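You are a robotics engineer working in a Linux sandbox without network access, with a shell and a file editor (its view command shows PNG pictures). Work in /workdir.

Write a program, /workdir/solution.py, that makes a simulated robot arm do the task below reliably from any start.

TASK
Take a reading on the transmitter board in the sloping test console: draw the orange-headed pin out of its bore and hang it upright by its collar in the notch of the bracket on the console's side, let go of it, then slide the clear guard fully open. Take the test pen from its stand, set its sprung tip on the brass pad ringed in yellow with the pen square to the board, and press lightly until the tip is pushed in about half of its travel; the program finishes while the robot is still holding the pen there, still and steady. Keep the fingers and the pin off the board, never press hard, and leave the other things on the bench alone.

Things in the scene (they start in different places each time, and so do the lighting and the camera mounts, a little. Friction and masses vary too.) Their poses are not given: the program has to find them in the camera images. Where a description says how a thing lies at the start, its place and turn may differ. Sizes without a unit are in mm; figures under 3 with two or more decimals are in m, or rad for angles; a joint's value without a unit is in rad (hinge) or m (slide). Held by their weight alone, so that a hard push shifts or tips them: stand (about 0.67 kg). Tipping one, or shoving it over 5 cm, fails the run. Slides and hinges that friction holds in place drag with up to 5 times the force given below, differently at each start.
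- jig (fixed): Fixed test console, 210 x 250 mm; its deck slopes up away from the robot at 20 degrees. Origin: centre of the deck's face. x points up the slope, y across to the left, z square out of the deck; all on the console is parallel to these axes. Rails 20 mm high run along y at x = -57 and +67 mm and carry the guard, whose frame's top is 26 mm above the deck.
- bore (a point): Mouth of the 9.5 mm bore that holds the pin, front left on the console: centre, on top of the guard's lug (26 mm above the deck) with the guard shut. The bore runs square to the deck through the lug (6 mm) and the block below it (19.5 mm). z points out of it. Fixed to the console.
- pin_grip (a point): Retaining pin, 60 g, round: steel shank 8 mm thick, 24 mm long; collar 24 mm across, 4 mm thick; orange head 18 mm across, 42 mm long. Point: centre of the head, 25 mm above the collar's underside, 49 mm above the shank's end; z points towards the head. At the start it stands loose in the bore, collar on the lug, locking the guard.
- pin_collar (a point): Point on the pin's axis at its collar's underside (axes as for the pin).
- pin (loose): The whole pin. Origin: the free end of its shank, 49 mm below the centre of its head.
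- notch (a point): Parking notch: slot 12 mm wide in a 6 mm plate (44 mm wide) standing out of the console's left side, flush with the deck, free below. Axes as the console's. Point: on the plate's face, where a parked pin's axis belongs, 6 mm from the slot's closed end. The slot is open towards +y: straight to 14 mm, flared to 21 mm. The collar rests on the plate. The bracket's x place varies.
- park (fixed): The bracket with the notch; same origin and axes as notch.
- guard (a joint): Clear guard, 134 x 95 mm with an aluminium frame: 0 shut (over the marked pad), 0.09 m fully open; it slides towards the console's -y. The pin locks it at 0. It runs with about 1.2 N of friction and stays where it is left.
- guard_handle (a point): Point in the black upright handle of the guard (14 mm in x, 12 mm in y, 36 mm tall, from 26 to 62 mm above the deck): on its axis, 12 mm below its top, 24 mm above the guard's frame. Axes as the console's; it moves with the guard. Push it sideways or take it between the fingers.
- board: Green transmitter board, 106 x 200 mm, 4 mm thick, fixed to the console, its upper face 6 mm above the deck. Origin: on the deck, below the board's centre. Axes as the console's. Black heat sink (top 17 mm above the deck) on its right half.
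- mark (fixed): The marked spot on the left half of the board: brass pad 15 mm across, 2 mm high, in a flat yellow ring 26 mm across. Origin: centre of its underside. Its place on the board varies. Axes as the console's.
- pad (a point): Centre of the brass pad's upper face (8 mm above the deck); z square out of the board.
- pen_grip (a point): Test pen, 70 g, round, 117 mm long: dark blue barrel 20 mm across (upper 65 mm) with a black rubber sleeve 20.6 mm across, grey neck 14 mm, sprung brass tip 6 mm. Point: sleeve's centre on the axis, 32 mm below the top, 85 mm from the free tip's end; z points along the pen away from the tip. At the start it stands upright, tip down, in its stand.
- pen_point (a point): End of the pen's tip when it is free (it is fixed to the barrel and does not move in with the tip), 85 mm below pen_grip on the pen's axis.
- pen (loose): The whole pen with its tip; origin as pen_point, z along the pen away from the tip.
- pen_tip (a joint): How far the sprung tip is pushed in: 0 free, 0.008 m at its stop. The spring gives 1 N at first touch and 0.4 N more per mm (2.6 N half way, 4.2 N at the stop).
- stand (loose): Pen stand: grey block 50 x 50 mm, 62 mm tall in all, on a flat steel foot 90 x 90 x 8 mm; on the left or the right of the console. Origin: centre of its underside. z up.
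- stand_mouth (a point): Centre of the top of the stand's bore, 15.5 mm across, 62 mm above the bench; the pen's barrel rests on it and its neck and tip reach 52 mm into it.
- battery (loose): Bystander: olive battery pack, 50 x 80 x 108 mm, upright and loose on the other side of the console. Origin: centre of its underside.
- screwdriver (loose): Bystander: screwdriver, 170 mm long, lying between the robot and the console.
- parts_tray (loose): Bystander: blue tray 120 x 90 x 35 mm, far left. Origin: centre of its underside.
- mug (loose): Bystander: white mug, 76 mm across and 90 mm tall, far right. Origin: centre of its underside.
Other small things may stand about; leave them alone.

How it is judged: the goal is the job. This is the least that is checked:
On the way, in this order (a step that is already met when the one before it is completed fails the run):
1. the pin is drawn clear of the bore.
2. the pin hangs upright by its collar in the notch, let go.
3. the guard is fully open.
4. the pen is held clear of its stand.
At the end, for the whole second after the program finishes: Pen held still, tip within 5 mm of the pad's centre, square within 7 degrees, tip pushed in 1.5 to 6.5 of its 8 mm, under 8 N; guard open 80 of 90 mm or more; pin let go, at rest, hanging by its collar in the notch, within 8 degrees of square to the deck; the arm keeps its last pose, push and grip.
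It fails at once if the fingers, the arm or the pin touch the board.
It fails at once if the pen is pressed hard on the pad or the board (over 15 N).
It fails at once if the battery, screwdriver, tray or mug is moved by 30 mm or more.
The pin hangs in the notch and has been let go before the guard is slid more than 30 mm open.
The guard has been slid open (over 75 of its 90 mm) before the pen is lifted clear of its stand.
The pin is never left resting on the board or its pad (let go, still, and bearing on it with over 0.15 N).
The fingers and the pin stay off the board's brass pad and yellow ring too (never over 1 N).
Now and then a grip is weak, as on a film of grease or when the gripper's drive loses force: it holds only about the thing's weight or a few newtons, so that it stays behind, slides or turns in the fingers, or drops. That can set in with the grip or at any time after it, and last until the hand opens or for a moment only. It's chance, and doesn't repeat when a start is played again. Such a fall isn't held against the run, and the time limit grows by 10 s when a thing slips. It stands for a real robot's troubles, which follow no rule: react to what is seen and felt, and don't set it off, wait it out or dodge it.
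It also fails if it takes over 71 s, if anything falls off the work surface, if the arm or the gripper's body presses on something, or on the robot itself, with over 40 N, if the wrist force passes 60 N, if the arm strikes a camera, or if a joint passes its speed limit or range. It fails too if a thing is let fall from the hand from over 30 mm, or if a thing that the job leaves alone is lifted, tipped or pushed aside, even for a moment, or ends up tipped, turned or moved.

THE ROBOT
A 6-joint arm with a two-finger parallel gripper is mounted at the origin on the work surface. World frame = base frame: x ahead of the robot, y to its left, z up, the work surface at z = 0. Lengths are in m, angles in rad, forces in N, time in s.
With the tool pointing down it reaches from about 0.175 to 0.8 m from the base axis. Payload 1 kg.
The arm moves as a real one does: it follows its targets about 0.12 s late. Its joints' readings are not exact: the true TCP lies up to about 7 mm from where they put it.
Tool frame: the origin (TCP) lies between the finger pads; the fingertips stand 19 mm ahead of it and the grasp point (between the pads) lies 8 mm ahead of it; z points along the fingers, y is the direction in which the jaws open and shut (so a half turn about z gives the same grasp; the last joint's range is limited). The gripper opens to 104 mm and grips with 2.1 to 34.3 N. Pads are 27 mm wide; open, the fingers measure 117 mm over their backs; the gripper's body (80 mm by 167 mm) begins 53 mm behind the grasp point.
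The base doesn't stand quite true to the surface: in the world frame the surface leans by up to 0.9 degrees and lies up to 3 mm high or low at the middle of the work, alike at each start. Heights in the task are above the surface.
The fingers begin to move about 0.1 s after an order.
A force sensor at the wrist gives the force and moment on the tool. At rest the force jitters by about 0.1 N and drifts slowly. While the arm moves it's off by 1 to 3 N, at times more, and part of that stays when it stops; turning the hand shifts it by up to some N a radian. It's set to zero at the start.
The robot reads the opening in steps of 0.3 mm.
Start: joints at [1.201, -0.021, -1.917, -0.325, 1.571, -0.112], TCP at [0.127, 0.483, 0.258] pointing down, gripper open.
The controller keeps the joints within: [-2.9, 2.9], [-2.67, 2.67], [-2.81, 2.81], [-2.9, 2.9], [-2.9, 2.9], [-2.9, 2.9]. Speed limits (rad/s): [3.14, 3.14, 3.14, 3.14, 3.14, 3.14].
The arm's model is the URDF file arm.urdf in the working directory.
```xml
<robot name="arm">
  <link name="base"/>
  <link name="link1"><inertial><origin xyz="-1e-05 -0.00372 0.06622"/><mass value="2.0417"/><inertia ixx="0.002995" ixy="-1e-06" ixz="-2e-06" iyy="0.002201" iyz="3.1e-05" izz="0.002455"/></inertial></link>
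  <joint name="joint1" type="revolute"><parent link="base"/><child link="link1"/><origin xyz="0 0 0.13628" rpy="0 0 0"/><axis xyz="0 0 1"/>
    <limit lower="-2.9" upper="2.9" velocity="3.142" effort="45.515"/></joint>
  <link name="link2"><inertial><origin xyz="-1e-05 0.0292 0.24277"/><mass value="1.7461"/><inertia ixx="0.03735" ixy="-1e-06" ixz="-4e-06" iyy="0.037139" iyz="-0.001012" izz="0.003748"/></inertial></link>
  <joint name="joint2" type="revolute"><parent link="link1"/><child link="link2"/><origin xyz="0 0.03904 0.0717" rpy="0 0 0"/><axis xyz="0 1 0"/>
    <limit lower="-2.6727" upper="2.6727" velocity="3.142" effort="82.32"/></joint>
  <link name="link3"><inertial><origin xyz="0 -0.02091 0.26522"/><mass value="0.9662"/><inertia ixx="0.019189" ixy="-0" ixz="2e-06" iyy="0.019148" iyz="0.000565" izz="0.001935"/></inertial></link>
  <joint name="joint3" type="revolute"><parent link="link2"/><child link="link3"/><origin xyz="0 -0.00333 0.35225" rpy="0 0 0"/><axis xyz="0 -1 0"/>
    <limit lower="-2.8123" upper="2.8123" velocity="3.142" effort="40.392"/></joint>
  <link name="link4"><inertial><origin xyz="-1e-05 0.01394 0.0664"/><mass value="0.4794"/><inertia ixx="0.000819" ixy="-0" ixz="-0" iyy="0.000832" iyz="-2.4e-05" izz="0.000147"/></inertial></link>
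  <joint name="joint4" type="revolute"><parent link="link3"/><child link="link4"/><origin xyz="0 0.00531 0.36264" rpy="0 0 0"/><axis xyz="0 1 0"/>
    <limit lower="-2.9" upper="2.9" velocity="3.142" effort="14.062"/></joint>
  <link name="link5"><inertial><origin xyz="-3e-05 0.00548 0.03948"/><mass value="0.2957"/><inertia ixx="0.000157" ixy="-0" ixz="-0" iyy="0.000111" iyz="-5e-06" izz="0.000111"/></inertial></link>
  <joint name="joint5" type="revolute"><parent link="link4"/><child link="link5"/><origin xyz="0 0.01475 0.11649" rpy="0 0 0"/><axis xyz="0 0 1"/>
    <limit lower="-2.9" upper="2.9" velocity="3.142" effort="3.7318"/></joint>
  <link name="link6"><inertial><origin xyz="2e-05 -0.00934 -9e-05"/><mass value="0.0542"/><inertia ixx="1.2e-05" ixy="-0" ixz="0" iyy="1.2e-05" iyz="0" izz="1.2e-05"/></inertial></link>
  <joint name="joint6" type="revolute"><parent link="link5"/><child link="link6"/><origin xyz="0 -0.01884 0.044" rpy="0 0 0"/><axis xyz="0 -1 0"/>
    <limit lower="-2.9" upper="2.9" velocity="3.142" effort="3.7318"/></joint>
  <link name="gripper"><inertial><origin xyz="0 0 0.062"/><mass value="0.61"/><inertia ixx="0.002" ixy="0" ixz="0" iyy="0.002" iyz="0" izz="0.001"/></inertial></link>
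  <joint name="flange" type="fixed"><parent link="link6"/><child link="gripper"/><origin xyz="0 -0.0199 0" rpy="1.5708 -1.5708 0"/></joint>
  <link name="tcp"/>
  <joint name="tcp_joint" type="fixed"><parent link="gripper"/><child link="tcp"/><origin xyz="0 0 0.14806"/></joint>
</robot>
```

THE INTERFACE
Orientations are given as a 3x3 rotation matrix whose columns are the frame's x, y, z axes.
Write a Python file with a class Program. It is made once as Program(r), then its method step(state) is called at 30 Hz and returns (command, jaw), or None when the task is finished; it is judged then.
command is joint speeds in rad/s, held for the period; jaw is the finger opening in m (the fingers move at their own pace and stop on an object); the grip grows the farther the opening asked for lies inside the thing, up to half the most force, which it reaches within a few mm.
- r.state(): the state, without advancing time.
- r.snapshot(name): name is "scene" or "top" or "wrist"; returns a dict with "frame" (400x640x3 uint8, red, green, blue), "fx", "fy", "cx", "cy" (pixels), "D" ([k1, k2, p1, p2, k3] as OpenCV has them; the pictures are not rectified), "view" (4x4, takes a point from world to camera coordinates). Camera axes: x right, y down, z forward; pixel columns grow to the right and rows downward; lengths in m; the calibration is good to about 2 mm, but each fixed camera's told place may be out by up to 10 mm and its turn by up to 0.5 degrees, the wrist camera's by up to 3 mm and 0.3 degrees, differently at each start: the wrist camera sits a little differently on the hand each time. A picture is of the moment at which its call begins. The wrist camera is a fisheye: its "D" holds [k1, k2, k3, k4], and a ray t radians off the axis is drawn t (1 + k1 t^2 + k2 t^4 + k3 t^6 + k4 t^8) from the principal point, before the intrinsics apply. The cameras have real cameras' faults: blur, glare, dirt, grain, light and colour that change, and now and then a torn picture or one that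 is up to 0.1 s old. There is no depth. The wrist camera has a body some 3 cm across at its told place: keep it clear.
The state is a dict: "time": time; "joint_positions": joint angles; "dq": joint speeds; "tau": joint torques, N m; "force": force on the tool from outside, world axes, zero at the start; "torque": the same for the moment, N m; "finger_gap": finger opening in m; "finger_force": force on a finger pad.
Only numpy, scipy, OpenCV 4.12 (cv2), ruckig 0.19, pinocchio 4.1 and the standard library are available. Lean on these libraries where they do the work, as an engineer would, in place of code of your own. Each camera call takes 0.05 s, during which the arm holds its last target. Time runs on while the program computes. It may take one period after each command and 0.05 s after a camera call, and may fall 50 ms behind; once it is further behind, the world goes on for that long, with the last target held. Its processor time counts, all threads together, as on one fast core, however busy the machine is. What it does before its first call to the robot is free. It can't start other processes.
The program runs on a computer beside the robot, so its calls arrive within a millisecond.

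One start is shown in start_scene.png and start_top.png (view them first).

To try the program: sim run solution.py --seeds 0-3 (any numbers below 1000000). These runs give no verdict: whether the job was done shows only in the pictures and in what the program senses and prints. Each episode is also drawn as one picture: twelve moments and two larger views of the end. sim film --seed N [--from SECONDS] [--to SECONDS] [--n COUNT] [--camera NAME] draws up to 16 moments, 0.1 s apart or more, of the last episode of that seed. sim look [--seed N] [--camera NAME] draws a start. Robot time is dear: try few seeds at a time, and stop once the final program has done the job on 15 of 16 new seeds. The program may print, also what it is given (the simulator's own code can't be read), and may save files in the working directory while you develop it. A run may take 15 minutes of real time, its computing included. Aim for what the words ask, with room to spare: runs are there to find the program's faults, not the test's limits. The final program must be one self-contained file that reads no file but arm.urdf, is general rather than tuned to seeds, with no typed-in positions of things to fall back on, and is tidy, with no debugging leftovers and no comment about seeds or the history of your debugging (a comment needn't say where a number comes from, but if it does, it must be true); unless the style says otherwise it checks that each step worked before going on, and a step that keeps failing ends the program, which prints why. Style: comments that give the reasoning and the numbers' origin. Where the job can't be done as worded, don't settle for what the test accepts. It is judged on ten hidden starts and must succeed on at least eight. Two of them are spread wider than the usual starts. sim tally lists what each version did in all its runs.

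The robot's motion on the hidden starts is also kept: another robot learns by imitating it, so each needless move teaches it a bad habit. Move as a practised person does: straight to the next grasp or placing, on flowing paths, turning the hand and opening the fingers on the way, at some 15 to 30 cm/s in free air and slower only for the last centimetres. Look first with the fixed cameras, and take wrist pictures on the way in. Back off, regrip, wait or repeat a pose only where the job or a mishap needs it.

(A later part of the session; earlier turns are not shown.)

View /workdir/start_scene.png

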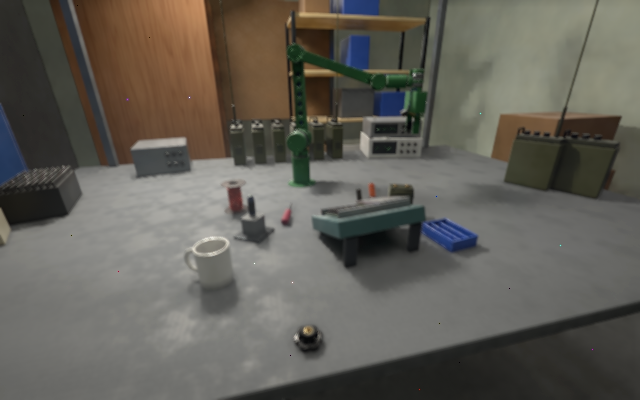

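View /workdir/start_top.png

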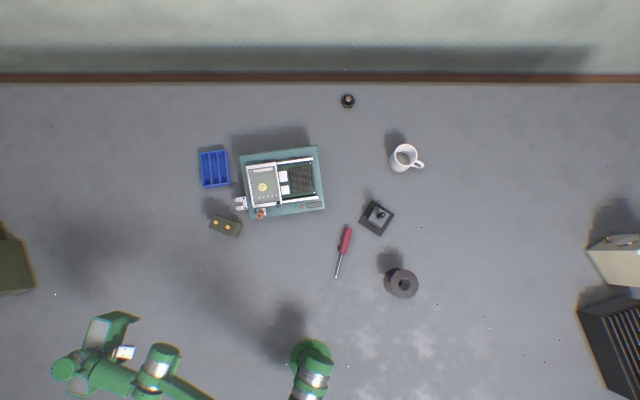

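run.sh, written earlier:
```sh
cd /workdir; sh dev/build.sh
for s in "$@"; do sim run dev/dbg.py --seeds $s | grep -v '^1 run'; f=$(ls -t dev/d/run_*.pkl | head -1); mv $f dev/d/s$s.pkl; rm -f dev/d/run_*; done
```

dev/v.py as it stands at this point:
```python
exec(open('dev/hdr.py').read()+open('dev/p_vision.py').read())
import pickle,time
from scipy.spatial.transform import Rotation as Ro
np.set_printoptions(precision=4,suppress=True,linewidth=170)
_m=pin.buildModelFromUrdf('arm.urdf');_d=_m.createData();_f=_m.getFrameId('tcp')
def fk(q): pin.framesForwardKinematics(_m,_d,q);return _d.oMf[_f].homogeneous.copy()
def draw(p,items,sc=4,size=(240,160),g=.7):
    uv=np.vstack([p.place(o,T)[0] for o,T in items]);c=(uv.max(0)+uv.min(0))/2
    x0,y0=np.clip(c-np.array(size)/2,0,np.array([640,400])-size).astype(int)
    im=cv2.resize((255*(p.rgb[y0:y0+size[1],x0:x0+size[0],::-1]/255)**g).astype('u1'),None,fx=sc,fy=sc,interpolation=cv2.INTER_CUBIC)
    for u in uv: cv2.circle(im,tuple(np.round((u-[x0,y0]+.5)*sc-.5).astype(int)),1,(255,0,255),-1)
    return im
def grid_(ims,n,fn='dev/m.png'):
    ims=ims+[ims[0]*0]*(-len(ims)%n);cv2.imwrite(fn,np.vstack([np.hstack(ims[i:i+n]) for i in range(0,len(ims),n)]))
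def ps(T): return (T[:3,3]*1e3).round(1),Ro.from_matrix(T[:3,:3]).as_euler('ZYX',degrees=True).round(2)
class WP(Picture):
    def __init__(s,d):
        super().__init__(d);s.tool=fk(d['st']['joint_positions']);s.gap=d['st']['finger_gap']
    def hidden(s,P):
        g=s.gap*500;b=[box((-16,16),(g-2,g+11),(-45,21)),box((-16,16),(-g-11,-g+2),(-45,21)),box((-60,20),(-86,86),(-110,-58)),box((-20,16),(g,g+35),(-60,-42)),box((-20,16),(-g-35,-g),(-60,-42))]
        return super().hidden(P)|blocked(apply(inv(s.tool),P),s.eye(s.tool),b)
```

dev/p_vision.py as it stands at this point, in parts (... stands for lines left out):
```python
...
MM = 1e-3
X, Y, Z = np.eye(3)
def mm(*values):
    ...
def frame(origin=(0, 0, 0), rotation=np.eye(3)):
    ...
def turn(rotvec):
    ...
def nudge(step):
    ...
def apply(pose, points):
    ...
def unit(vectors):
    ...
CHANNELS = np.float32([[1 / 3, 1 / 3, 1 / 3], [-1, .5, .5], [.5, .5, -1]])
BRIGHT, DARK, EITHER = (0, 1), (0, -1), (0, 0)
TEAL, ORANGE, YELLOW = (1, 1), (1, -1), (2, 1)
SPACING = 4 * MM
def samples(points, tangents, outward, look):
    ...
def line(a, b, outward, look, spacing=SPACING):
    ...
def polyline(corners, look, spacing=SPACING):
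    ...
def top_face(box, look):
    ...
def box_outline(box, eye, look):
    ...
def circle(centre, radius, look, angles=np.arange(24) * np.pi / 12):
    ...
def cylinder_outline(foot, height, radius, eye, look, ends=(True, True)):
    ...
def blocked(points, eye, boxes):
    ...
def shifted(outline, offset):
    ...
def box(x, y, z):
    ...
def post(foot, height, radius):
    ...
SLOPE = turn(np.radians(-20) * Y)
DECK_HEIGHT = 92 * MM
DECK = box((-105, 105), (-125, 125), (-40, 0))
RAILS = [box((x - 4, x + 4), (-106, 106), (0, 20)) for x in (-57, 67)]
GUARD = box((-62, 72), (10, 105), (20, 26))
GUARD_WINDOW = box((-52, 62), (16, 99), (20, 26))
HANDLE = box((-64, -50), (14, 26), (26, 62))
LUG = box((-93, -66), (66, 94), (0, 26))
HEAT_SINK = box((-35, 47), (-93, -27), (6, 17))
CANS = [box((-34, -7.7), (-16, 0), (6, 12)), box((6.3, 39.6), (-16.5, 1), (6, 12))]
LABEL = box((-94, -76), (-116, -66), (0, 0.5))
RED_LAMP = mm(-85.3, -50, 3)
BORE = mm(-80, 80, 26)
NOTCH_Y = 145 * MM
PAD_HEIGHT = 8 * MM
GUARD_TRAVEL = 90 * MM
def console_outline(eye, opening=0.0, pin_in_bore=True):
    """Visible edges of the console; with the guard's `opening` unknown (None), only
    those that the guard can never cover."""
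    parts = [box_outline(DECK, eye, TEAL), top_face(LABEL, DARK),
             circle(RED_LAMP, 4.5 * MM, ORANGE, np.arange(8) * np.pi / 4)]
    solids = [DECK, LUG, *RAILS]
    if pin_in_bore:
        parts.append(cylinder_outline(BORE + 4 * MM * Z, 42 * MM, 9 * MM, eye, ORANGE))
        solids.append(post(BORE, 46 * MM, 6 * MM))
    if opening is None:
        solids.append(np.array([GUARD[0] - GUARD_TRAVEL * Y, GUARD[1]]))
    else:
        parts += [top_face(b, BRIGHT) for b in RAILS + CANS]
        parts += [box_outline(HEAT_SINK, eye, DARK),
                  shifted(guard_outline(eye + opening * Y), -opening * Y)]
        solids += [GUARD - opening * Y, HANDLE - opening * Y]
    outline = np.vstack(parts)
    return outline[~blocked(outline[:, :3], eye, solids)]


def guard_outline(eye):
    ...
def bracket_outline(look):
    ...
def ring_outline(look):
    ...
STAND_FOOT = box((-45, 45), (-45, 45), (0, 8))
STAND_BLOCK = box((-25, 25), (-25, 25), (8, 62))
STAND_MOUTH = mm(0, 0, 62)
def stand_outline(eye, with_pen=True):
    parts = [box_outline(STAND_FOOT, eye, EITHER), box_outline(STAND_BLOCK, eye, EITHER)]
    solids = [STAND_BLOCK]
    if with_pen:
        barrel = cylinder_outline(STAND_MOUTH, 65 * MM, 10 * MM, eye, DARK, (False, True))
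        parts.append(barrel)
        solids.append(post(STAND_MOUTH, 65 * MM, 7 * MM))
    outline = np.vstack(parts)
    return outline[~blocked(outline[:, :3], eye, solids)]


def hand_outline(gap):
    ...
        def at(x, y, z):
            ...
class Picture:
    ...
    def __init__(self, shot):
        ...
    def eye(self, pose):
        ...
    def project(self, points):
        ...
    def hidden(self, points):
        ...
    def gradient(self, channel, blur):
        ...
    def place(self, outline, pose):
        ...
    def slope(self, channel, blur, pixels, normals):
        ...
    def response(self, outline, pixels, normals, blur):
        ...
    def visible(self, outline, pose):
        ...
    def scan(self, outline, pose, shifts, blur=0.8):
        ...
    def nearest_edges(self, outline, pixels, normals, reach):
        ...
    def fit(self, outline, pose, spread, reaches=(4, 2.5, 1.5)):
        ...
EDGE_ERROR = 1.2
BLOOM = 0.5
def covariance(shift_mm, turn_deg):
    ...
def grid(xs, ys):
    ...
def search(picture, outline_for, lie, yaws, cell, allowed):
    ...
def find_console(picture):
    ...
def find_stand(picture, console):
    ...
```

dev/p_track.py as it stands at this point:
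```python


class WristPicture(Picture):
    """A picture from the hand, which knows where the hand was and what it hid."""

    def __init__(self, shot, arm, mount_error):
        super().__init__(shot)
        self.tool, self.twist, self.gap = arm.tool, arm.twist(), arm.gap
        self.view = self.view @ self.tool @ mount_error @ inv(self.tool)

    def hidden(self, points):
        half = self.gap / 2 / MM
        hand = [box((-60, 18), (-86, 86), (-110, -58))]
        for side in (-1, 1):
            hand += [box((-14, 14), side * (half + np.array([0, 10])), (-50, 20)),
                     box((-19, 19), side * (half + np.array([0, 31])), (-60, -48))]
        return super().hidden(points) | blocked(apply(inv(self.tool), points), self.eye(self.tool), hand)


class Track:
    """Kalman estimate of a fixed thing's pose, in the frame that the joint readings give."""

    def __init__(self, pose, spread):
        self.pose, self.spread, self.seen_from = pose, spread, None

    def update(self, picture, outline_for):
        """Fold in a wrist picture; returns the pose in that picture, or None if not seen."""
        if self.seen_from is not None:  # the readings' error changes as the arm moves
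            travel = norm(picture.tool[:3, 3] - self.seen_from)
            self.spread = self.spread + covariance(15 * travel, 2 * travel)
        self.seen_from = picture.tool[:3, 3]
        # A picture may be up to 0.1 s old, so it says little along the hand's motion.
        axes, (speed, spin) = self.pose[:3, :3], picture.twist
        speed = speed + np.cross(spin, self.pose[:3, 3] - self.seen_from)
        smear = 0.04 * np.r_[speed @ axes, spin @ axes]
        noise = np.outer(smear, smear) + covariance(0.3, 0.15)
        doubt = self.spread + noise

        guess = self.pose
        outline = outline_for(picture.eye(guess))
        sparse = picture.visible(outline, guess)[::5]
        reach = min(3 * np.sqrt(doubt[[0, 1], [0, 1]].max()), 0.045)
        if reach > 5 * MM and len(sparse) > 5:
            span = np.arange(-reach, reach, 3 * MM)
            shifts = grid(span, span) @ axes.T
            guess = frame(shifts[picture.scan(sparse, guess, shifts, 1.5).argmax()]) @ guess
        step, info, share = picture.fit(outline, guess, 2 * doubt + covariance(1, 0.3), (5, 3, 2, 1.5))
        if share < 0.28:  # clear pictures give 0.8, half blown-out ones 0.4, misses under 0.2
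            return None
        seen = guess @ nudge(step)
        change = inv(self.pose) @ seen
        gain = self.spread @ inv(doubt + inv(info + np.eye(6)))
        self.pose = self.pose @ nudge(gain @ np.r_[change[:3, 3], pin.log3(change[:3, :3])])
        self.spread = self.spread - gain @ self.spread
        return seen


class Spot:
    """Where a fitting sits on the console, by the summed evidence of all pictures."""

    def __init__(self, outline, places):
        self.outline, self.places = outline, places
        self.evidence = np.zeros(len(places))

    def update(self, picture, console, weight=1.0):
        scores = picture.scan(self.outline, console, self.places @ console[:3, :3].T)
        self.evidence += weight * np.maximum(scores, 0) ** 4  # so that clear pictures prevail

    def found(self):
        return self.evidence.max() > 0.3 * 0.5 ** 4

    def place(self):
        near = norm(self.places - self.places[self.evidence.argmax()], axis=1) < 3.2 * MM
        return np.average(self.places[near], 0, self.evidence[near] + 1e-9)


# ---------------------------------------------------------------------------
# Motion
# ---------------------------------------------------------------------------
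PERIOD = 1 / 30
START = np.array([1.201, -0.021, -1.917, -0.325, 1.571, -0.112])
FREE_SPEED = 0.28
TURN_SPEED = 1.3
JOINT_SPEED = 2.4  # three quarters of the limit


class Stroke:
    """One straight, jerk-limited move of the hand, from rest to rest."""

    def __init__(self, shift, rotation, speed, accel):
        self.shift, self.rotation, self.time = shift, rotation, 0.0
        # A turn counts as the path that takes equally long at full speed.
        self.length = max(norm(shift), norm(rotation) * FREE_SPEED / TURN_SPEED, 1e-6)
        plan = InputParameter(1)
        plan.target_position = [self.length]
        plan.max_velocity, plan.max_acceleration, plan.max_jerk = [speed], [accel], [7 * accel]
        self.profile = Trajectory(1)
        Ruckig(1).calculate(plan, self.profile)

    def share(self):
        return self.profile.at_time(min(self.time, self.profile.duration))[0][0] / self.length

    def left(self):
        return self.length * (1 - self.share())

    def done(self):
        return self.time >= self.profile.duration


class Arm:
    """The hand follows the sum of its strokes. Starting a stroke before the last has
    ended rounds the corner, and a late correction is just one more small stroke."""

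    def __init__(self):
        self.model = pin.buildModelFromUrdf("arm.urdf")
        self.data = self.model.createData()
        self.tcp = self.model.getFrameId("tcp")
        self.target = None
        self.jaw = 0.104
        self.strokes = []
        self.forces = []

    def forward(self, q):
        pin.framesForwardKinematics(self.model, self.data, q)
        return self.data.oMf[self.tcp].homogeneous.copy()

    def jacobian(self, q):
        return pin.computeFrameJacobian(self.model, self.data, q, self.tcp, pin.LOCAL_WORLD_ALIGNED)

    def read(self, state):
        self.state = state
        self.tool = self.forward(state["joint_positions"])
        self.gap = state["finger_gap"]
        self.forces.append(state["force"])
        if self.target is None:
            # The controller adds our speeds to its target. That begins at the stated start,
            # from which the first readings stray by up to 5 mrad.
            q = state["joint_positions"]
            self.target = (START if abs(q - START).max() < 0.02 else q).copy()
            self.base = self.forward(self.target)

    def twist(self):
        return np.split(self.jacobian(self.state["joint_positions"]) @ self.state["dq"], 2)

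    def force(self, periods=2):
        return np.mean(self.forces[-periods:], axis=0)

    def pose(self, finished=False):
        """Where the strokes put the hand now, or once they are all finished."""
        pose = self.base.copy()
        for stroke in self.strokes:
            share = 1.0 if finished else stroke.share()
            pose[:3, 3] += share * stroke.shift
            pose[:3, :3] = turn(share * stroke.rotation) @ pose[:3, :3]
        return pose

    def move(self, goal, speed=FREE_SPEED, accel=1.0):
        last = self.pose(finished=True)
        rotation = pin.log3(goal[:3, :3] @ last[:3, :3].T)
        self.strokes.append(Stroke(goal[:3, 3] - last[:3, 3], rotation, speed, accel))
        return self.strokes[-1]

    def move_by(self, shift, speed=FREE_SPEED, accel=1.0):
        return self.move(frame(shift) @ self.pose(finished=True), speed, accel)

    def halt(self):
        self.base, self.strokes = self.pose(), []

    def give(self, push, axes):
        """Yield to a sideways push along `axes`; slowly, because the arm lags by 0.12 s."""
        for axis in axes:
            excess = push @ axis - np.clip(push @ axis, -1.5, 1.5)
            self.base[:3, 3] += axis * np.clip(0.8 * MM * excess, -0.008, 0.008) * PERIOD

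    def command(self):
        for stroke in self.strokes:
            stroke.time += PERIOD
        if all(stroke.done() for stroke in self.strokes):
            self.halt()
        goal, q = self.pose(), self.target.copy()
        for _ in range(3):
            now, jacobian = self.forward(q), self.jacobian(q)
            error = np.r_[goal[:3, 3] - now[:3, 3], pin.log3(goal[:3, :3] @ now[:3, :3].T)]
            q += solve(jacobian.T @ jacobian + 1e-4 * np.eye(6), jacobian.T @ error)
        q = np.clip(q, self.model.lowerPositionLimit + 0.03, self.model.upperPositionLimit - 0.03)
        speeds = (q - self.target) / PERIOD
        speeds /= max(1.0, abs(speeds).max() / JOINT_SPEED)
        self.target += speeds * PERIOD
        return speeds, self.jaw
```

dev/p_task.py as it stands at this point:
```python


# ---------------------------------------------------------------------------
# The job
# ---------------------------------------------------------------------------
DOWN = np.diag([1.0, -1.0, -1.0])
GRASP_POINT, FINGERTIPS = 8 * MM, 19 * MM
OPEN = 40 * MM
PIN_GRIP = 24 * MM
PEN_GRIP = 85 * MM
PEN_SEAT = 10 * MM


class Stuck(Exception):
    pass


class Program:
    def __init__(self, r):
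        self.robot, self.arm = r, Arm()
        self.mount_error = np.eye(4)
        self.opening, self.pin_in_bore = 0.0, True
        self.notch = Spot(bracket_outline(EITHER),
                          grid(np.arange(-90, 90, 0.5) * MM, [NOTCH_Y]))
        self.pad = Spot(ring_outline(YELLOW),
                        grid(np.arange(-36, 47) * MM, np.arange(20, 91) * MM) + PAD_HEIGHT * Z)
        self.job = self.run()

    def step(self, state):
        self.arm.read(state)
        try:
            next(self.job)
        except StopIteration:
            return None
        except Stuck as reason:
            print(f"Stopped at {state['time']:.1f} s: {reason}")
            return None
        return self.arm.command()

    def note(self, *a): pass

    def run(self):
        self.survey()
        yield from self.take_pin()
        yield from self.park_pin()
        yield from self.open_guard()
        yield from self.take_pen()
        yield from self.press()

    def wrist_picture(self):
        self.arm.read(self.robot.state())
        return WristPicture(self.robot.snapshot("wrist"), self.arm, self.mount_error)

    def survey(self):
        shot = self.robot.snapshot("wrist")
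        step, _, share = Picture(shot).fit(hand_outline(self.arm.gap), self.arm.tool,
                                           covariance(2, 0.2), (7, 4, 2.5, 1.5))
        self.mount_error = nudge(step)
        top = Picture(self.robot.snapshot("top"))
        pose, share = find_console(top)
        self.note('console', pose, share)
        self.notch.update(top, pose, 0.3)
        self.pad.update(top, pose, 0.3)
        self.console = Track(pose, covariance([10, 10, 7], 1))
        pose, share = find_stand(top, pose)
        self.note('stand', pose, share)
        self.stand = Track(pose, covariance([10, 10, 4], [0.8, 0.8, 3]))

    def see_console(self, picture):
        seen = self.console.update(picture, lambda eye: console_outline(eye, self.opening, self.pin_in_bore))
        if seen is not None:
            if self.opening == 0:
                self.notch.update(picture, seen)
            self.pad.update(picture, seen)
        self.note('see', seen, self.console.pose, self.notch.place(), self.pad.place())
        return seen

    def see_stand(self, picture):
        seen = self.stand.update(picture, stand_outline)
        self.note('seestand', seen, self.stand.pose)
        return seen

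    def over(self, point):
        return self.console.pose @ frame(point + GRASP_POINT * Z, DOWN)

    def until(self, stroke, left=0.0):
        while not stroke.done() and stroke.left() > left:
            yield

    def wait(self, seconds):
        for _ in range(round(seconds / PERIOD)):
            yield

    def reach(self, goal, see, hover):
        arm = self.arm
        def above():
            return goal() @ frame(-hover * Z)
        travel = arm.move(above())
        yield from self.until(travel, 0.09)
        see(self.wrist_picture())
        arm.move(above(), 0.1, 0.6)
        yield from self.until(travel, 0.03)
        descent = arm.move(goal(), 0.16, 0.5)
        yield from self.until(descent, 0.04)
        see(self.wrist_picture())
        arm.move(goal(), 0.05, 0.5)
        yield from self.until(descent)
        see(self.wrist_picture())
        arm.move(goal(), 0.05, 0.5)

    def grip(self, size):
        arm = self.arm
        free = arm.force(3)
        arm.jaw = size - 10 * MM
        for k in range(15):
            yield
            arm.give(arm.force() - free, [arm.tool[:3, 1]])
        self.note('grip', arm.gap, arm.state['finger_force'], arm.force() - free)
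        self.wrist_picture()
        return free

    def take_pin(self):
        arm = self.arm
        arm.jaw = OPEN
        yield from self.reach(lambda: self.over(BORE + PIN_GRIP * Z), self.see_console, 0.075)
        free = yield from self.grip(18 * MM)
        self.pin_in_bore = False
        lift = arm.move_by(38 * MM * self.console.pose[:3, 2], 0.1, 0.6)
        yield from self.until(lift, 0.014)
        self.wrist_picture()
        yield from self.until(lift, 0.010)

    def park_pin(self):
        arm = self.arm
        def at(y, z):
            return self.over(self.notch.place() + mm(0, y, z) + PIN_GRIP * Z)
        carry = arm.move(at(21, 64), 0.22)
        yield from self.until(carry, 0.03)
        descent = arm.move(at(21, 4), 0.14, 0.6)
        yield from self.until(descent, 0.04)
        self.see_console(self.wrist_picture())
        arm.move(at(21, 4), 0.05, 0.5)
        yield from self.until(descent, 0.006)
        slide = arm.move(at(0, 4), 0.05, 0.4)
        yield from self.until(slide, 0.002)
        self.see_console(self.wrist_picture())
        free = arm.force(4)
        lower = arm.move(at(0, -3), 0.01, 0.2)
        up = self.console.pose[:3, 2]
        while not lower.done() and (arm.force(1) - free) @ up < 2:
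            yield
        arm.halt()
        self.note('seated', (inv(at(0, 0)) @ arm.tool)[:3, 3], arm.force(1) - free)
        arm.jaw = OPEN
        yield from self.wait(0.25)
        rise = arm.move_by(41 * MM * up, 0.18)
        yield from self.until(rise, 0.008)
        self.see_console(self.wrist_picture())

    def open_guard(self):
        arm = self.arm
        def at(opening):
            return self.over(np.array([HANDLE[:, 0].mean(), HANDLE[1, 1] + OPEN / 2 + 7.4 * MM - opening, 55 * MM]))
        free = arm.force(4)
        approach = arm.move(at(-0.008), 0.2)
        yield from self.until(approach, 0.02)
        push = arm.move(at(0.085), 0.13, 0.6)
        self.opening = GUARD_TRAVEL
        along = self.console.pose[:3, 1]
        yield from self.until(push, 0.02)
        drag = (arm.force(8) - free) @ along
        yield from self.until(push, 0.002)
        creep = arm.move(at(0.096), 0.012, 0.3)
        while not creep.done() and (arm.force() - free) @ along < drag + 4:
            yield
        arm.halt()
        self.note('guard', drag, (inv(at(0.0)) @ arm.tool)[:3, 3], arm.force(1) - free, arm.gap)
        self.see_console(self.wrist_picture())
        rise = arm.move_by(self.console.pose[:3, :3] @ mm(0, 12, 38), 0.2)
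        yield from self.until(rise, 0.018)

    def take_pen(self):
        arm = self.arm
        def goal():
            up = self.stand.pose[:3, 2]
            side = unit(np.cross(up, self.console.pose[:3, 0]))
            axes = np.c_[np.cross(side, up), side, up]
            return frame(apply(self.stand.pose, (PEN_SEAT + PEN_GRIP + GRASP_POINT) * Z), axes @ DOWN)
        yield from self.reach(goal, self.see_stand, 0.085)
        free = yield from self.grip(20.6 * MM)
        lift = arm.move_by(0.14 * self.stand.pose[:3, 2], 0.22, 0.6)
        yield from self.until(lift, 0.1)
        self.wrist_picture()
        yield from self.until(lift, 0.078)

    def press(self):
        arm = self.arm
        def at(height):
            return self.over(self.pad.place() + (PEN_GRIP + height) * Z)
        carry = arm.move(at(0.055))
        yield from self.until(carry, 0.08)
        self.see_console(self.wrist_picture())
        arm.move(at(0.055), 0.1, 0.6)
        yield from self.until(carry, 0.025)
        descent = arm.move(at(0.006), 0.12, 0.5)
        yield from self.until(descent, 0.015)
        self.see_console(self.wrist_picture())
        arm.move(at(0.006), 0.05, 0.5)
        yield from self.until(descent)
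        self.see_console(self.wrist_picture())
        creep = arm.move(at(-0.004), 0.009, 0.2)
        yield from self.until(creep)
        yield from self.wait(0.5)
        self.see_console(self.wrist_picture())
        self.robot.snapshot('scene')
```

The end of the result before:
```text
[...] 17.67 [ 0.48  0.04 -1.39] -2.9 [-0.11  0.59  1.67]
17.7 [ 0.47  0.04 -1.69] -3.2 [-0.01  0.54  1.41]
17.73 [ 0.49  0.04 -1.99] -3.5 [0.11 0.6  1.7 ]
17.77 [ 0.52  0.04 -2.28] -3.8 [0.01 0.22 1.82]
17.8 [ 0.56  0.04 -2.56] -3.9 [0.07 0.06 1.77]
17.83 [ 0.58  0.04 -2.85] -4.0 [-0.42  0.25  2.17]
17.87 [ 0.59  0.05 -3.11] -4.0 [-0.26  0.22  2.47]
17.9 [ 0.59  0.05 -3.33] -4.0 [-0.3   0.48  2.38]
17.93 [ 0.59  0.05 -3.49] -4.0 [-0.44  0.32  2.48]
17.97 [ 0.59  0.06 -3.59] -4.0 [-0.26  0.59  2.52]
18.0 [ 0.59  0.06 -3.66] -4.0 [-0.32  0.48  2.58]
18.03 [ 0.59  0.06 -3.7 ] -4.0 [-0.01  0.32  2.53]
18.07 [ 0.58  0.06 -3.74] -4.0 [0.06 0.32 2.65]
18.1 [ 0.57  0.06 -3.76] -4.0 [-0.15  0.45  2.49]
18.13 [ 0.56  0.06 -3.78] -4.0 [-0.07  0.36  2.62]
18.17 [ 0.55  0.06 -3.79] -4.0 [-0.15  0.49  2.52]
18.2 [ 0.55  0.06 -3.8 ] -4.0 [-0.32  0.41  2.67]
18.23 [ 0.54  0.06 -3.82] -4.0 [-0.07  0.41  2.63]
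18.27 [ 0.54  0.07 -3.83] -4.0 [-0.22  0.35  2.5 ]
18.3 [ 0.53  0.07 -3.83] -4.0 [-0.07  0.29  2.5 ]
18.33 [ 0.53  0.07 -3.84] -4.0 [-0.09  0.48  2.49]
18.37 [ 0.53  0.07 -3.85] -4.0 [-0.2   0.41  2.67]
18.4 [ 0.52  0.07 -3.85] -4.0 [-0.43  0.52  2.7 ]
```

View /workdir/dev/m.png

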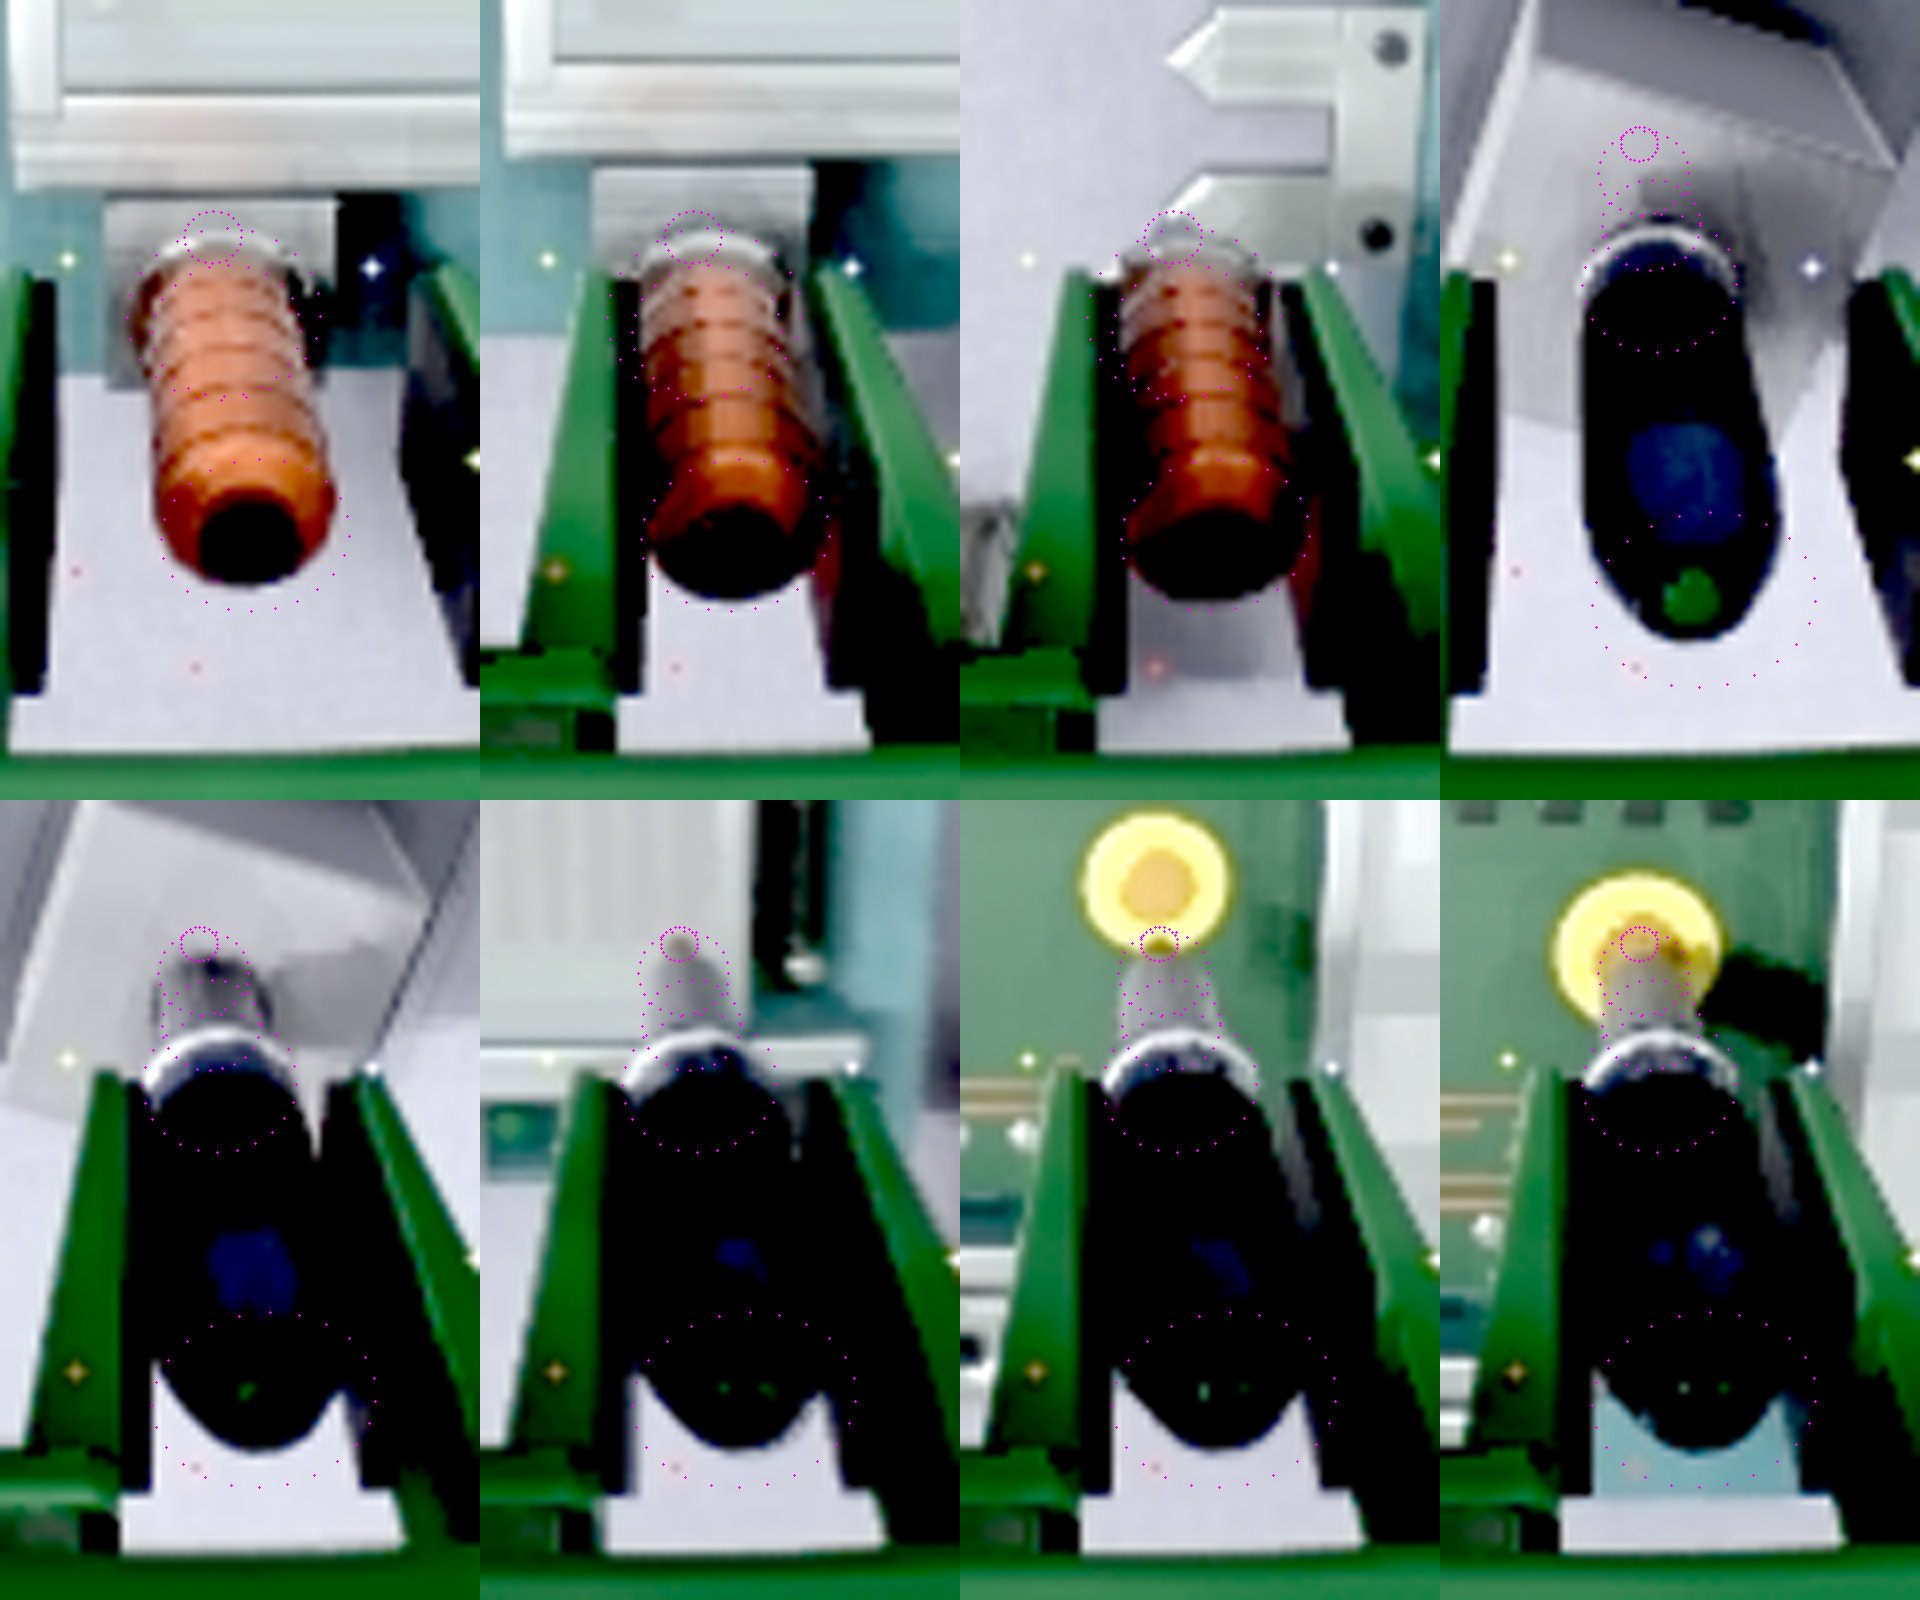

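```bash
cd /workdir; cat > dev/ed.py <<'E'
def ed(fn,*pairs):
    s=open(fn).read()
    for a,b in pairs:
        assert s.count(a)>=1,('missing',a)
        s=s.replace(a,b)
    open(fn,'w').write(s)
E
cat > dev/e1.py <<'E'
from ed import ed
ed('dev/p_vision.py',
('''    if opening is None:
        solids.append(np.array([GUARD[0] - GUARD_TRAVEL * Y, GUARD[1]]))
''','''    if eye[2] < 0.2 * norm(eye):  # seen from behind the fittings merge, but the back shows
        parts += [line(mm(105, -125, 0), mm(105, 125, 0), Z, EITHER), box_outline(HANDLE, eye, DARK)]
        solids.append(GUARD)
    elif opening is None:
        solids.append(np.array([GUARD[0] - GUARD_TRAVEL * Y, GUARD[1]]))
'''),
('''        barrel = cylinder_outline(STAND_MOUTH, 65 * MM, 10 * MM, eye, DARK, (False, True))
        parts.append(barrel)
''','''        parts.append(cylinder_outline(STAND_MOUTH, 58 * MM, 10 * MM, eye, DARK, (False, False)))
'''))
ed('dev/p_track.py',
('''        near = norm(self.places - self.places[self.evidence.argmax()], axis=1) < 3.2 * MM
        return np.average(self.places[near], 0, self.evidence[near] + 1e-9)''',
'''        near = norm(self.places - self.places[self.evidence.argmax()], axis=1) < 4 * MM
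        crest = np.maximum(self.evidence[near] - 0.4 * self.evidence.max(), 0)
        return np.average(self.places[near], 0, crest + 1e-12)'''),
('''        for stroke in self.strokes:
            stroke.time += PERIOD
''','''        extra = self.hurry.pop() if self.hurry else 0.0
        for stroke in self.strokes:
            stroke.time += PERIOD + extra
'''),("        self.forces = []\n","        self.forces = []\n        self.hurry = []\n"))
import re
s=open('dev/p_task.py').read()
s=re.sub(r'(?<!def )self\.wrist_picture\(\)','(yield from self.look())',s);open('dev/p_task.py','w').write(s)
ed('dev/p_task.py',
('''    def wrist_picture(self):
        self.arm.read(self.robot.state())
        return WristPicture(self.robot.snapshot("wrist"), self.arm, self.mount_error)
''','''    def look(self):
        arm = self.arm
        if arm.strokes:
            arm.hurry = [0.0125] * 4
            yield from self.wait(2 * PERIOD)
        return WristPicture(self.robot.snapshot("wrist"), arm, self.mount_error)
'''),
('''        self.notch.update(top, pose, 0.3)
        self.pad.update(top, pose, 0.3)
        self.console = Track(pose, covariance([10, 10, 7], 1))
''','''        self.console = Track(pose, covariance([10, 10, 6], 1))
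        if share > 0.3:
            self.notch.update(top, pose, 0.3)
            self.pad.update(top, pose, 0.3)
        else:
            top = Picture(self.robot.snapshot("scene"))
            pose, share = find_console(top)
            self.note('console', pose, share)
            self.console = Track(pose, covariance([20, 15, 6], [1, 1, 4]))
'''),
("yield from self.until(travel, 0.09)","yield from self.until(travel, 0.08)"),
("yield from self.until(descent, 0.04)\n        see(","yield from self.until(descent, 0.045)\n        see("),
('''        yield from self.until(descent)
        see(''','''        yield from self.until(descent, 0.001)
        see('''),
('''        rise = arm.move_by(self.console.pose[:3, :3] @ mm(0, 12, 38), 0.2)
''','''        yield from self.until(arm.move_by(0.008 * along, 0.1), 0.007)
        rise = arm.move_by(0.036 * self.console.pose[:3, 2], 0.2)
'''),
("at(0.006)","at(0.008)"),
('''        creep = arm.move(at(-0.004), 0.009, 0.2)
        yield from self.until(creep)
        yield from self.wait(0.5)
''','''        creep = arm.move(at(-0.012), 0.009, 0.2)
        up = self.console.pose[:3, 2]
        level = at(0)[:3, 3] @ up
        depths, pushes = [], []
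        while not creep.done():
            yield
            depths.append(level - arm.tool[:3, 3] @ up)
            pushes.append(arm.force(1) @ up)
            touch, free, gain = fit_spring(np.array(depths), np.array(pushes))
            if gain > 3 and depths[-1] > touch + 2 * MM:
                break
        arm.halt()
        yield from self.until(arm.move(at(-touch - 4.2 * MM), 0.009, 0.3))
        yield from self.wait(0.4)
        self.note('press', touch, free, gain, arm.force(6) @ up - free, level - arm.tool[:3, 3] @ up - touch)
'''),
('class Stuck(','''def fit_spring(depths, pushes):
    touches = np.arange(-8, 12, 0.1) * MM
    travel = depths - touches[:, None]
    errors = pushes - (travel > 0) * (1 + 400 * travel)
    costs = errors.var(1) * len(depths)
    best = costs.argmin()
    return touches[best], errors[best].mean(), pushes.var() * len(depths) - costs[best]


class Stuck('''))
E
python dev/e1.py; sh dev/run.sh 0 6 11 14; for s in 0 6 11 14; do echo == $s; python dev/u.py $s | cut -c1-190; cp dev/m.png dev/sh$s.png; cp dev/m1.png dev/cv$s.png; done
```

```text
seed 0: ran (19.21 s, 0.39 s of it while the program computed)
  peaks (forces smoothed over 0.04 s; joint_speed as a share of its limit): {'wrist_N': 9.72, 'joint_speed': 0.26}
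seed 0 drawn, picture: /workdir/pics/film_7_0.png
seed 6: ran (19.11 s, 0.42 s of it while the program computed)
  peaks (forces smoothed over 0.04 s; joint_speed as a share of its limit): {'wrist_N': 7.36, 'joint_speed': 0.25}
seed 6 drawn, picture: /workdir/pics/film_8_6.png
seed 11: ran (19.77 s, 0.51 s of it while the program computed)
  peaks (forces smoothed over 0.04 s; joint_speed as a share of its limit): {'wrist_N': 16.03, 'joint_speed': 0.25}
seed 11 drawn, picture: /workdir/pics/film_9_11.png
seed 14: ran (19.82 s, 0.41 s of it while the program computed)
  peaks (forces smoothed over 0.04 s; joint_speed as a share of its limit): {'wrist_N': 14.37, 'joint_speed': 0.23}
seed 14 drawn, picture: /workdir/pics/film_10_14.png
== 0
0.00 1 console [575.5  79.5  88.9][-16.95 -19.87   0.31] 0.6156
0.00 1 stand [ 417.4 -209.8    1.5][2.13 0.2  0.12] 0.8833
2.16 2 see [572.1  81.6  91.5][-16.08 -20.38   0.56] [573.1  77.8  91. ][-16.79 -20.42   0.63] [-32.1 145.    0. ] [-15.1  75.    8. ]
2.77 3 see [571.4  81.1  92.7][-16.   -20.85   0.56] [571.9  81.   91.4][-16.05 -20.66   0.57] [-32.1 145.    0. ] [-15.1  75.    8. ]
3.16 4 see [571.4  80.7  91.7][-15.93 -20.52   0.39] [571.5  80.8  91.5][-15.97 -20.59   0.46] [-32.1 145.    0. ] [-15.1  75.    8. ]
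3.71 4 grip 0.0175 17.1491 [-0.39 -0.36  0.99]
5.17 7 see [572.1  80.9  92.6][-16.48 -21.11   0.15] [572.3  80.9  91.9][-16.29 -20.86   0.32] [-32.5 145.    0. ] [-15.1  75.    8. ]
5.99 8 see [571.8  80.4  92.1][-16.54 -21.2   -0.04] [571.9  80.9  92.2][-16.4  -20.97   0.18] [-32.6 145.    0. ] [-15.1  75.    8. ]
6.61 8 seated [-0.1  0.1 -0.4] [-1.49 -0.01  1.6 ]
7.34 9 see [572.   80.5  92.2][-16.34 -21.32   0.08] [571.9  80.5  92.3][-16.38 -21.07   0.14] [-32.6 145.    0. ] [-15.1  75.    8. ]
9.66 9 guard 2.5189 [-0.  90.3 -0.2] [ 4.42  5.82 -1.6 ] 0.0398
9.66 10 see [570.8  80.4  93. ][-16.06 -21.41  -0.09] [570.8  80.4  93. ][-16.12 -21.3   -0.03] [-32.6 145.    0. ] [-15.1  75.    8. ]
11.14 11 seestand [ 418.3 -211.7    4.7][ 2.98 -1.16 -0.63] [ 416.2 -215.7    3.9][ 2.87 -0.47 -0.41]
11.86 12 seestand [ 416.7 -213.2    3. ][ 3.28 -1.33 -0.74] [ 416.6 -213.1    3.4][ 3.11 -0.67 -0.51]
12.24 13 seestand [ 415.9 -213.1    1.3][ 3.16 -1.34 -0.77] [ 416.1 -213.     2.9][ 3.14 -0.81 -0.54]
12.79 13 grip 0.0199 17.1433 [0.27 0.14 1.62]
14.82 16 see [571.6  81.6  94.7][-15.95 -20.94   0.02] [571.1  80.5  94.5][-16.   -21.14  -0.03] [-32.6 145.    0. ] [-15.1  75.    8. ]
15.51 17 see [571.5  81.7  94.2][-16.12 -20.86   0.2 ] [571.4  81.7  94.4][-16.07 -21.01   0.1 ] [-32.6 145.    0. ] [-15.1  75.    8. ]
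15.76 18 see [571.4  81.5  93.9][-16.07 -20.87   0.27] [571.4  81.6  94.2][-16.07 -20.96   0.17] [-32.6 145.    0. ] [-15.  75.   8.]
17.81 18 press -0.0002 -0.6983 18.3910 2.2947 0.0038
17.81 19 see [571.4  81.3  93.8][-16.12 -20.87   0.41] [571.5  81.4  93.9][-16.08 -20.93   0.23] [-32.6 145.    0. ] [-15.   75.1   8. ]
== 6
0.00 1 console [663.   83.2  88. ][ -4.1  -19.58  -0.07] 0.6451
0.00 1 stand [544.  403.5   2.2][68.6   0.04 -0.21] 0.8514
2.42 2 see [670.5  85.2  94.3][ -4.23 -21.36   0.25] [669.7  86.7  94.4][ -4.   -21.19   0.2 ] [-24.6 145.    0. ] [20.  42.2  8. ]
3.04 3 see [669.   86.9  93.3][ -3.62 -20.65  -0.03] [668.6  87.   94.2][ -3.68 -20.85   0.04] [-24.1 145.    0. ] [19.7 40.5  8. ]
3.42 4 see [668.9  86.7  93.5][ -3.51 -20.78  -0.19] [668.7  86.7  93.9][ -3.6  -20.81  -0.08] [-23.9 145.    0. ] [19.8 40.4  8. ]
3.98 4 grip 0.0175 17.1504 [-1.31 -0.23  1.11]
5.44 7 see [669.1  86.4  93.7][ -3.48 -20.79  -0.54] [669.   86.5  93.9][ -3.53 -20.8   -0.34] [-23.9 145.    0. ] [19.9 40.4  8. ]
6.26 8 see [668.9  85.8  93.5][ -3.61 -20.81  -0.37] [668.9  86.4  93.5][ -3.56 -20.8   -0.35] [-23.9 145.    0. ] [19.9 40.4  8. ]
6.88 8 seated [ 0.3  0.4 -1. ] [-0.74 -0.53  1.97]
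7.61 9 see [669.3  85.7  93.3][ -3.59 -21.08  -0.45] [669.1  85.8  93.6][ -3.57 -20.89  -0.38] [-23.9 145.    0. ] [19.9 40.4  8. ]
9.93 9 guard 3.0292 [-0.2 88.9  0. ] [-0.62  7.29 -0.52] 0.0398
9.93 10 see [668.1  86.3  93.5][ -3.68 -20.65  -0.17] [668.2  86.3  93.5][ -3.66 -20.72  -0.22] [-23.9 145.    0. ] [19.4 40.9  8. ]
11.61 11 seestand [550.6 409.5   4.5][70.81 -0.07 -1.11] [550.4 409.1   3.4][70.76 -0.31 -0.48]
12.29 12 seestand [550.7 410.4   3.2][71.06 -0.21 -0.91] [550.5 410.4   3.6][70.9  -0.15 -0.64]
12.68 13 seestand [550.4 410.8   3.3][70.64 -0.47 -0.59] [550.4 410.6   3.5][70.82 -0.27 -0.53]
13.22 13 grip 0.0199 17.1486 [-0.05 -0.01  0.85]
14.89 16 see [669.9  87.6  95.4][ -3.97 -21.06  -0.19] [669.6  87.9  95.2][ -3.93 -20.91  -0.2 ] [-23.9 145.    0. ] [19.3 40.5  8. ]
15.57 17 see [668.6  85.8  94. ][ -3.7  -20.53  -0.18] [668.5  85.9  94.8][ -3.77 -20.75  -0.22] [-23.9 145.    0. ] [19.2 40.5  8. ]
15.89 18 see [668.7  85.8  94. ][ -3.76 -20.66  -0.16] [668.7  85.9  94.1][ -3.77 -20.72  -0.2 ] [-23.9 145.    0. ] [19.2 40.5  8. ]
17.71 18 press -0.0027 -0.3808 15.5360 2.4776 0.0039
17.71 19 see [668.7  85.7  93.8][ -3.7  -20.78  -0.18] [668.7  85.8  93.9][ -3.75 -20.73  -0.2 ] [-23.9 145.    0. ] [19.2 40.5  8. ]
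== 11
0.00 1 console [ 622.  -112.8   91.5][  6.79 -19.94   0.16] 0.2400
0.00 2 console [ 629.5 -117.6   88.5][  7.47 -19.71  -0.13] 0.8240
0.00 2 stand [494.8 177.   -2.4][68.46  0.3  -0.01] 0.6470
3.02 3 see [ 637.9 -112.6   96.2][  7.24 -21.36  -0.63] [ 637.3 -111.2   96.4][  7.39 -21.19  -0.61] [-38. 145.   0.] [-17.1  36.4   8. ]
3.64 4 see [ 636.5 -111.4   94.5][  7.74 -20.54  -0.88] [ 635.9 -111.4   95.8][  7.66 -20.79  -0.8 ] [-37.3 145.    0. ] [-11.7  73.8   8. ]
4.03 5 see [ 636.2 -111.1   94.8][  7.8  -20.67  -0.8 ] [ 635.9 -111.3   95.5][  7.72 -20.73  -0.8 ] [-37. 145.   0.] [-14.   73.2   8. ]
4.58 5 grip 0.0175 17.1195 [-1.55 -0.14  1.54]
6.01 8 see [ 637.  -111.    95.4][  7.68 -20.68  -1.26] [ 636.6 -110.8   96.1][  7.7  -20.7   -1.03] [-37.1 145.    0. ] [-14.   73.2   8. ]
6.83 9 see [ 636.8 -111.4   94.8][  7.72 -20.97  -1.03] [ 636.8 -111.    94.9][  7.72 -20.82  -1.04] [-37.1 145.    0. ] [-14.   73.2   8. ]
7.41 9 seated [ 0.6  0.5 -1.8] [-1.63 -0.72  2.02]
8.14 10 see [ 637.1 -111.5   95. ][  7.7  -21.07  -1.13] [ 637.  -111.4   94.9][  7.71 -20.89  -1.07] [-37.1 145.    0. ] [-14.   73.2   8. ]
10.69 10 guard 5.9107 [-0.4 89.3  1.4] [-13.03   8.92   7.4 ] 0.0398
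10.69 11 see [ 635.6 -111.8   93.4][  7.63 -20.68  -1.07] [ 635.6 -111.8   93.4][  7.64 -20.74  -1.07] [-37.1 145.    0. ] [-13.9  75.    8. ]
12.38 12 seestand [501.2 186.1   3.8][69.98 -0.18 -0.69] [501.7 183.9   2.2][70.01 -0.28 -0.38]
13.06 13 seestand [501.3 187.5   0. ][69.64 -0.21 -1.18] [500.9 187.6   2.4][69.86  0.   -0.69]
13.44 14 seestand [500.8 187.8  -0.7][69.37 -0.34 -1.03] [501.  187.5   0.8][69.68 -0.07 -0.74]
13.99 14 grip 0.0199 17.1394 [-1.28 -0.15  3.94]
15.46 17 see [ 637.8 -109.8   96.7][  7.61 -20.99  -1.25] [ 637.6 -109.6   96.5][  7.59 -20.88  -1.2 ] [-37.1 145.    0. ] [-13.9  75.    8. ]
16.14 18 see [ 636.7 -111.5   95.1][  7.63 -20.84  -1.29] [ 636.6 -111.4   95.7][  7.62 -20.87  -1.26] [-37.1 145.    0. ] [-13.9  75.    8. ]
16.46 19 see [ 636.7 -111.6   94.9][  7.6  -20.93  -1.23] [ 636.8 -111.5   95. ][  7.61 -20.89  -1.24] [-37.1 145.    0. ] [-13.9  75.    8. ]
18.38 19 press -0.0015 -0.7794 11.5779 2.4266 0.0040
18.38 20 see [ 636.6 -111.5   94.9][  7.66 -20.94  -1.12] [ 636.7 -111.5   95. ][  7.62 -20.9   -1.21] [-37.1 145.    0. ] [-13.9  75.    8. ]
== 14
0.00 1 console [644.6 -52.6  95.3][ 12.8  -19.94  -0.28] 0.6740
0.00 1 stand [479.3 258.7   0.9][11.72  0.06 -0.11] 0.7543
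2.74 2 see [653.7 -62.1  94.6][ 12.77 -21.33  -0.72] [650.3 -55.5  95.1][ 13.41 -21.02  -0.81] [-37.8 145.    0. ] [-12.2  65.3   8. ]
3.36 3 see [651.6 -60.5  93.8][ 13.33 -20.97  -0.85] [651.3 -60.5  94.4][ 13.25 -21.02  -0.82] [-37.2 145.    0. ] [-12.6  65.9   8. ]
3.74 4 see [651.1 -60.6  94. ][ 13.27 -21.11  -0.96] [651.1 -60.5  94.2][ 13.26 -21.07  -0.89] [-37.1 145.    0. ] [-12.5  66.    8. ]
4.29 4 grip 0.0175 17.1043 [-1.26  0.01  2.36]
5.72 7 see [652.2 -60.8  93.8][ 13.22 -20.93  -1.09] [651.8 -60.7  94.6][ 13.24 -21.    -0.98] [-37.1 145.    0. ] [-12.5  65.9   8. ]
6.54 8 see [651.9 -61.3  93.6][ 13.18 -21.09  -1.05] [651.9 -60.8  93.5][ 13.22 -21.04  -1.  ] [-37.1 145.    0. ] [-12.6  65.9   8. ]
7.16 8 seated [ 0.6  0.4 -1.4] [-1.2  -0.3   1.89]
7.89 9 see [652.3 -61.4  93.5][ 13.24 -21.18  -1.33] [652.1 -61.3  93.6][ 13.22 -21.08  -1.12] [-37.1 145.    0. ] [-12.6  65.9   8. ]
10.44 9 guard 4.9575 [ 0.3 88.6  1.5] [-10.41   7.31   4.7 ] 0.0398
10.44 10 see [649.9 -61.   93.4][ 13.19 -21.05  -0.8 ] [649.9 -61.   93.4][ 13.19 -21.06  -0.87] [-37.1 145.    0. ] [-12.6  66.3   8. ]
12.29 11 seestand [486.3 252.5   0.4][11.57 -0.99 -0.35] [483.4 258.7   0.9][11.66 -0.24 -0.1 ]
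12.97 12 seestand [487.  253.4   2.1][10.98 -0.86 -0.14] [486.8 253.3   1. ][11.25 -0.61 -0.16]
13.36 13 seestand [486.5 253.    1.3][11.01 -0.78 -0.17] [486.6 253.1   1.4][11.16 -0.67 -0.18]
13.91 13 grip 0.0199 17.1369 [ 0.41 -0.36  1.32]
15.51 16 see [652.8 -60.   95.8][ 13.11 -20.89  -0.73] [652.6 -59.8  95.7][ 13.12 -20.92  -0.77] [-37.1 145.    0. ] [-12.7  66.3   8. ]
16.19 17 see [651.7 -61.2  93.7][ 13.18 -20.68  -0.79] [651.3 -61.2  94.8][ 13.16 -20.78  -0.79] [-37.1 145.    0. ] [-12.7  66.3   8. ]
16.51 18 see [651.6 -61.2  93.7][ 13.16 -20.8   -0.76] [651.6 -61.2  93.8][ 13.16 -20.79  -0.77] [-37.1 145.    0. ] [-12.7  66.4   8. ]
18.43 18 press -0.0018 -0.5621 12.5861 2.3408 0.0040
18.43 19 see [651.5 -61.3  93.5][ 13.16 -20.82  -0.78] [651.6 -61.2  93.7][ 13.16 -20.8   -0.77] [-37.1 145.    0. ] [-12.7  66.4   8. ]
```

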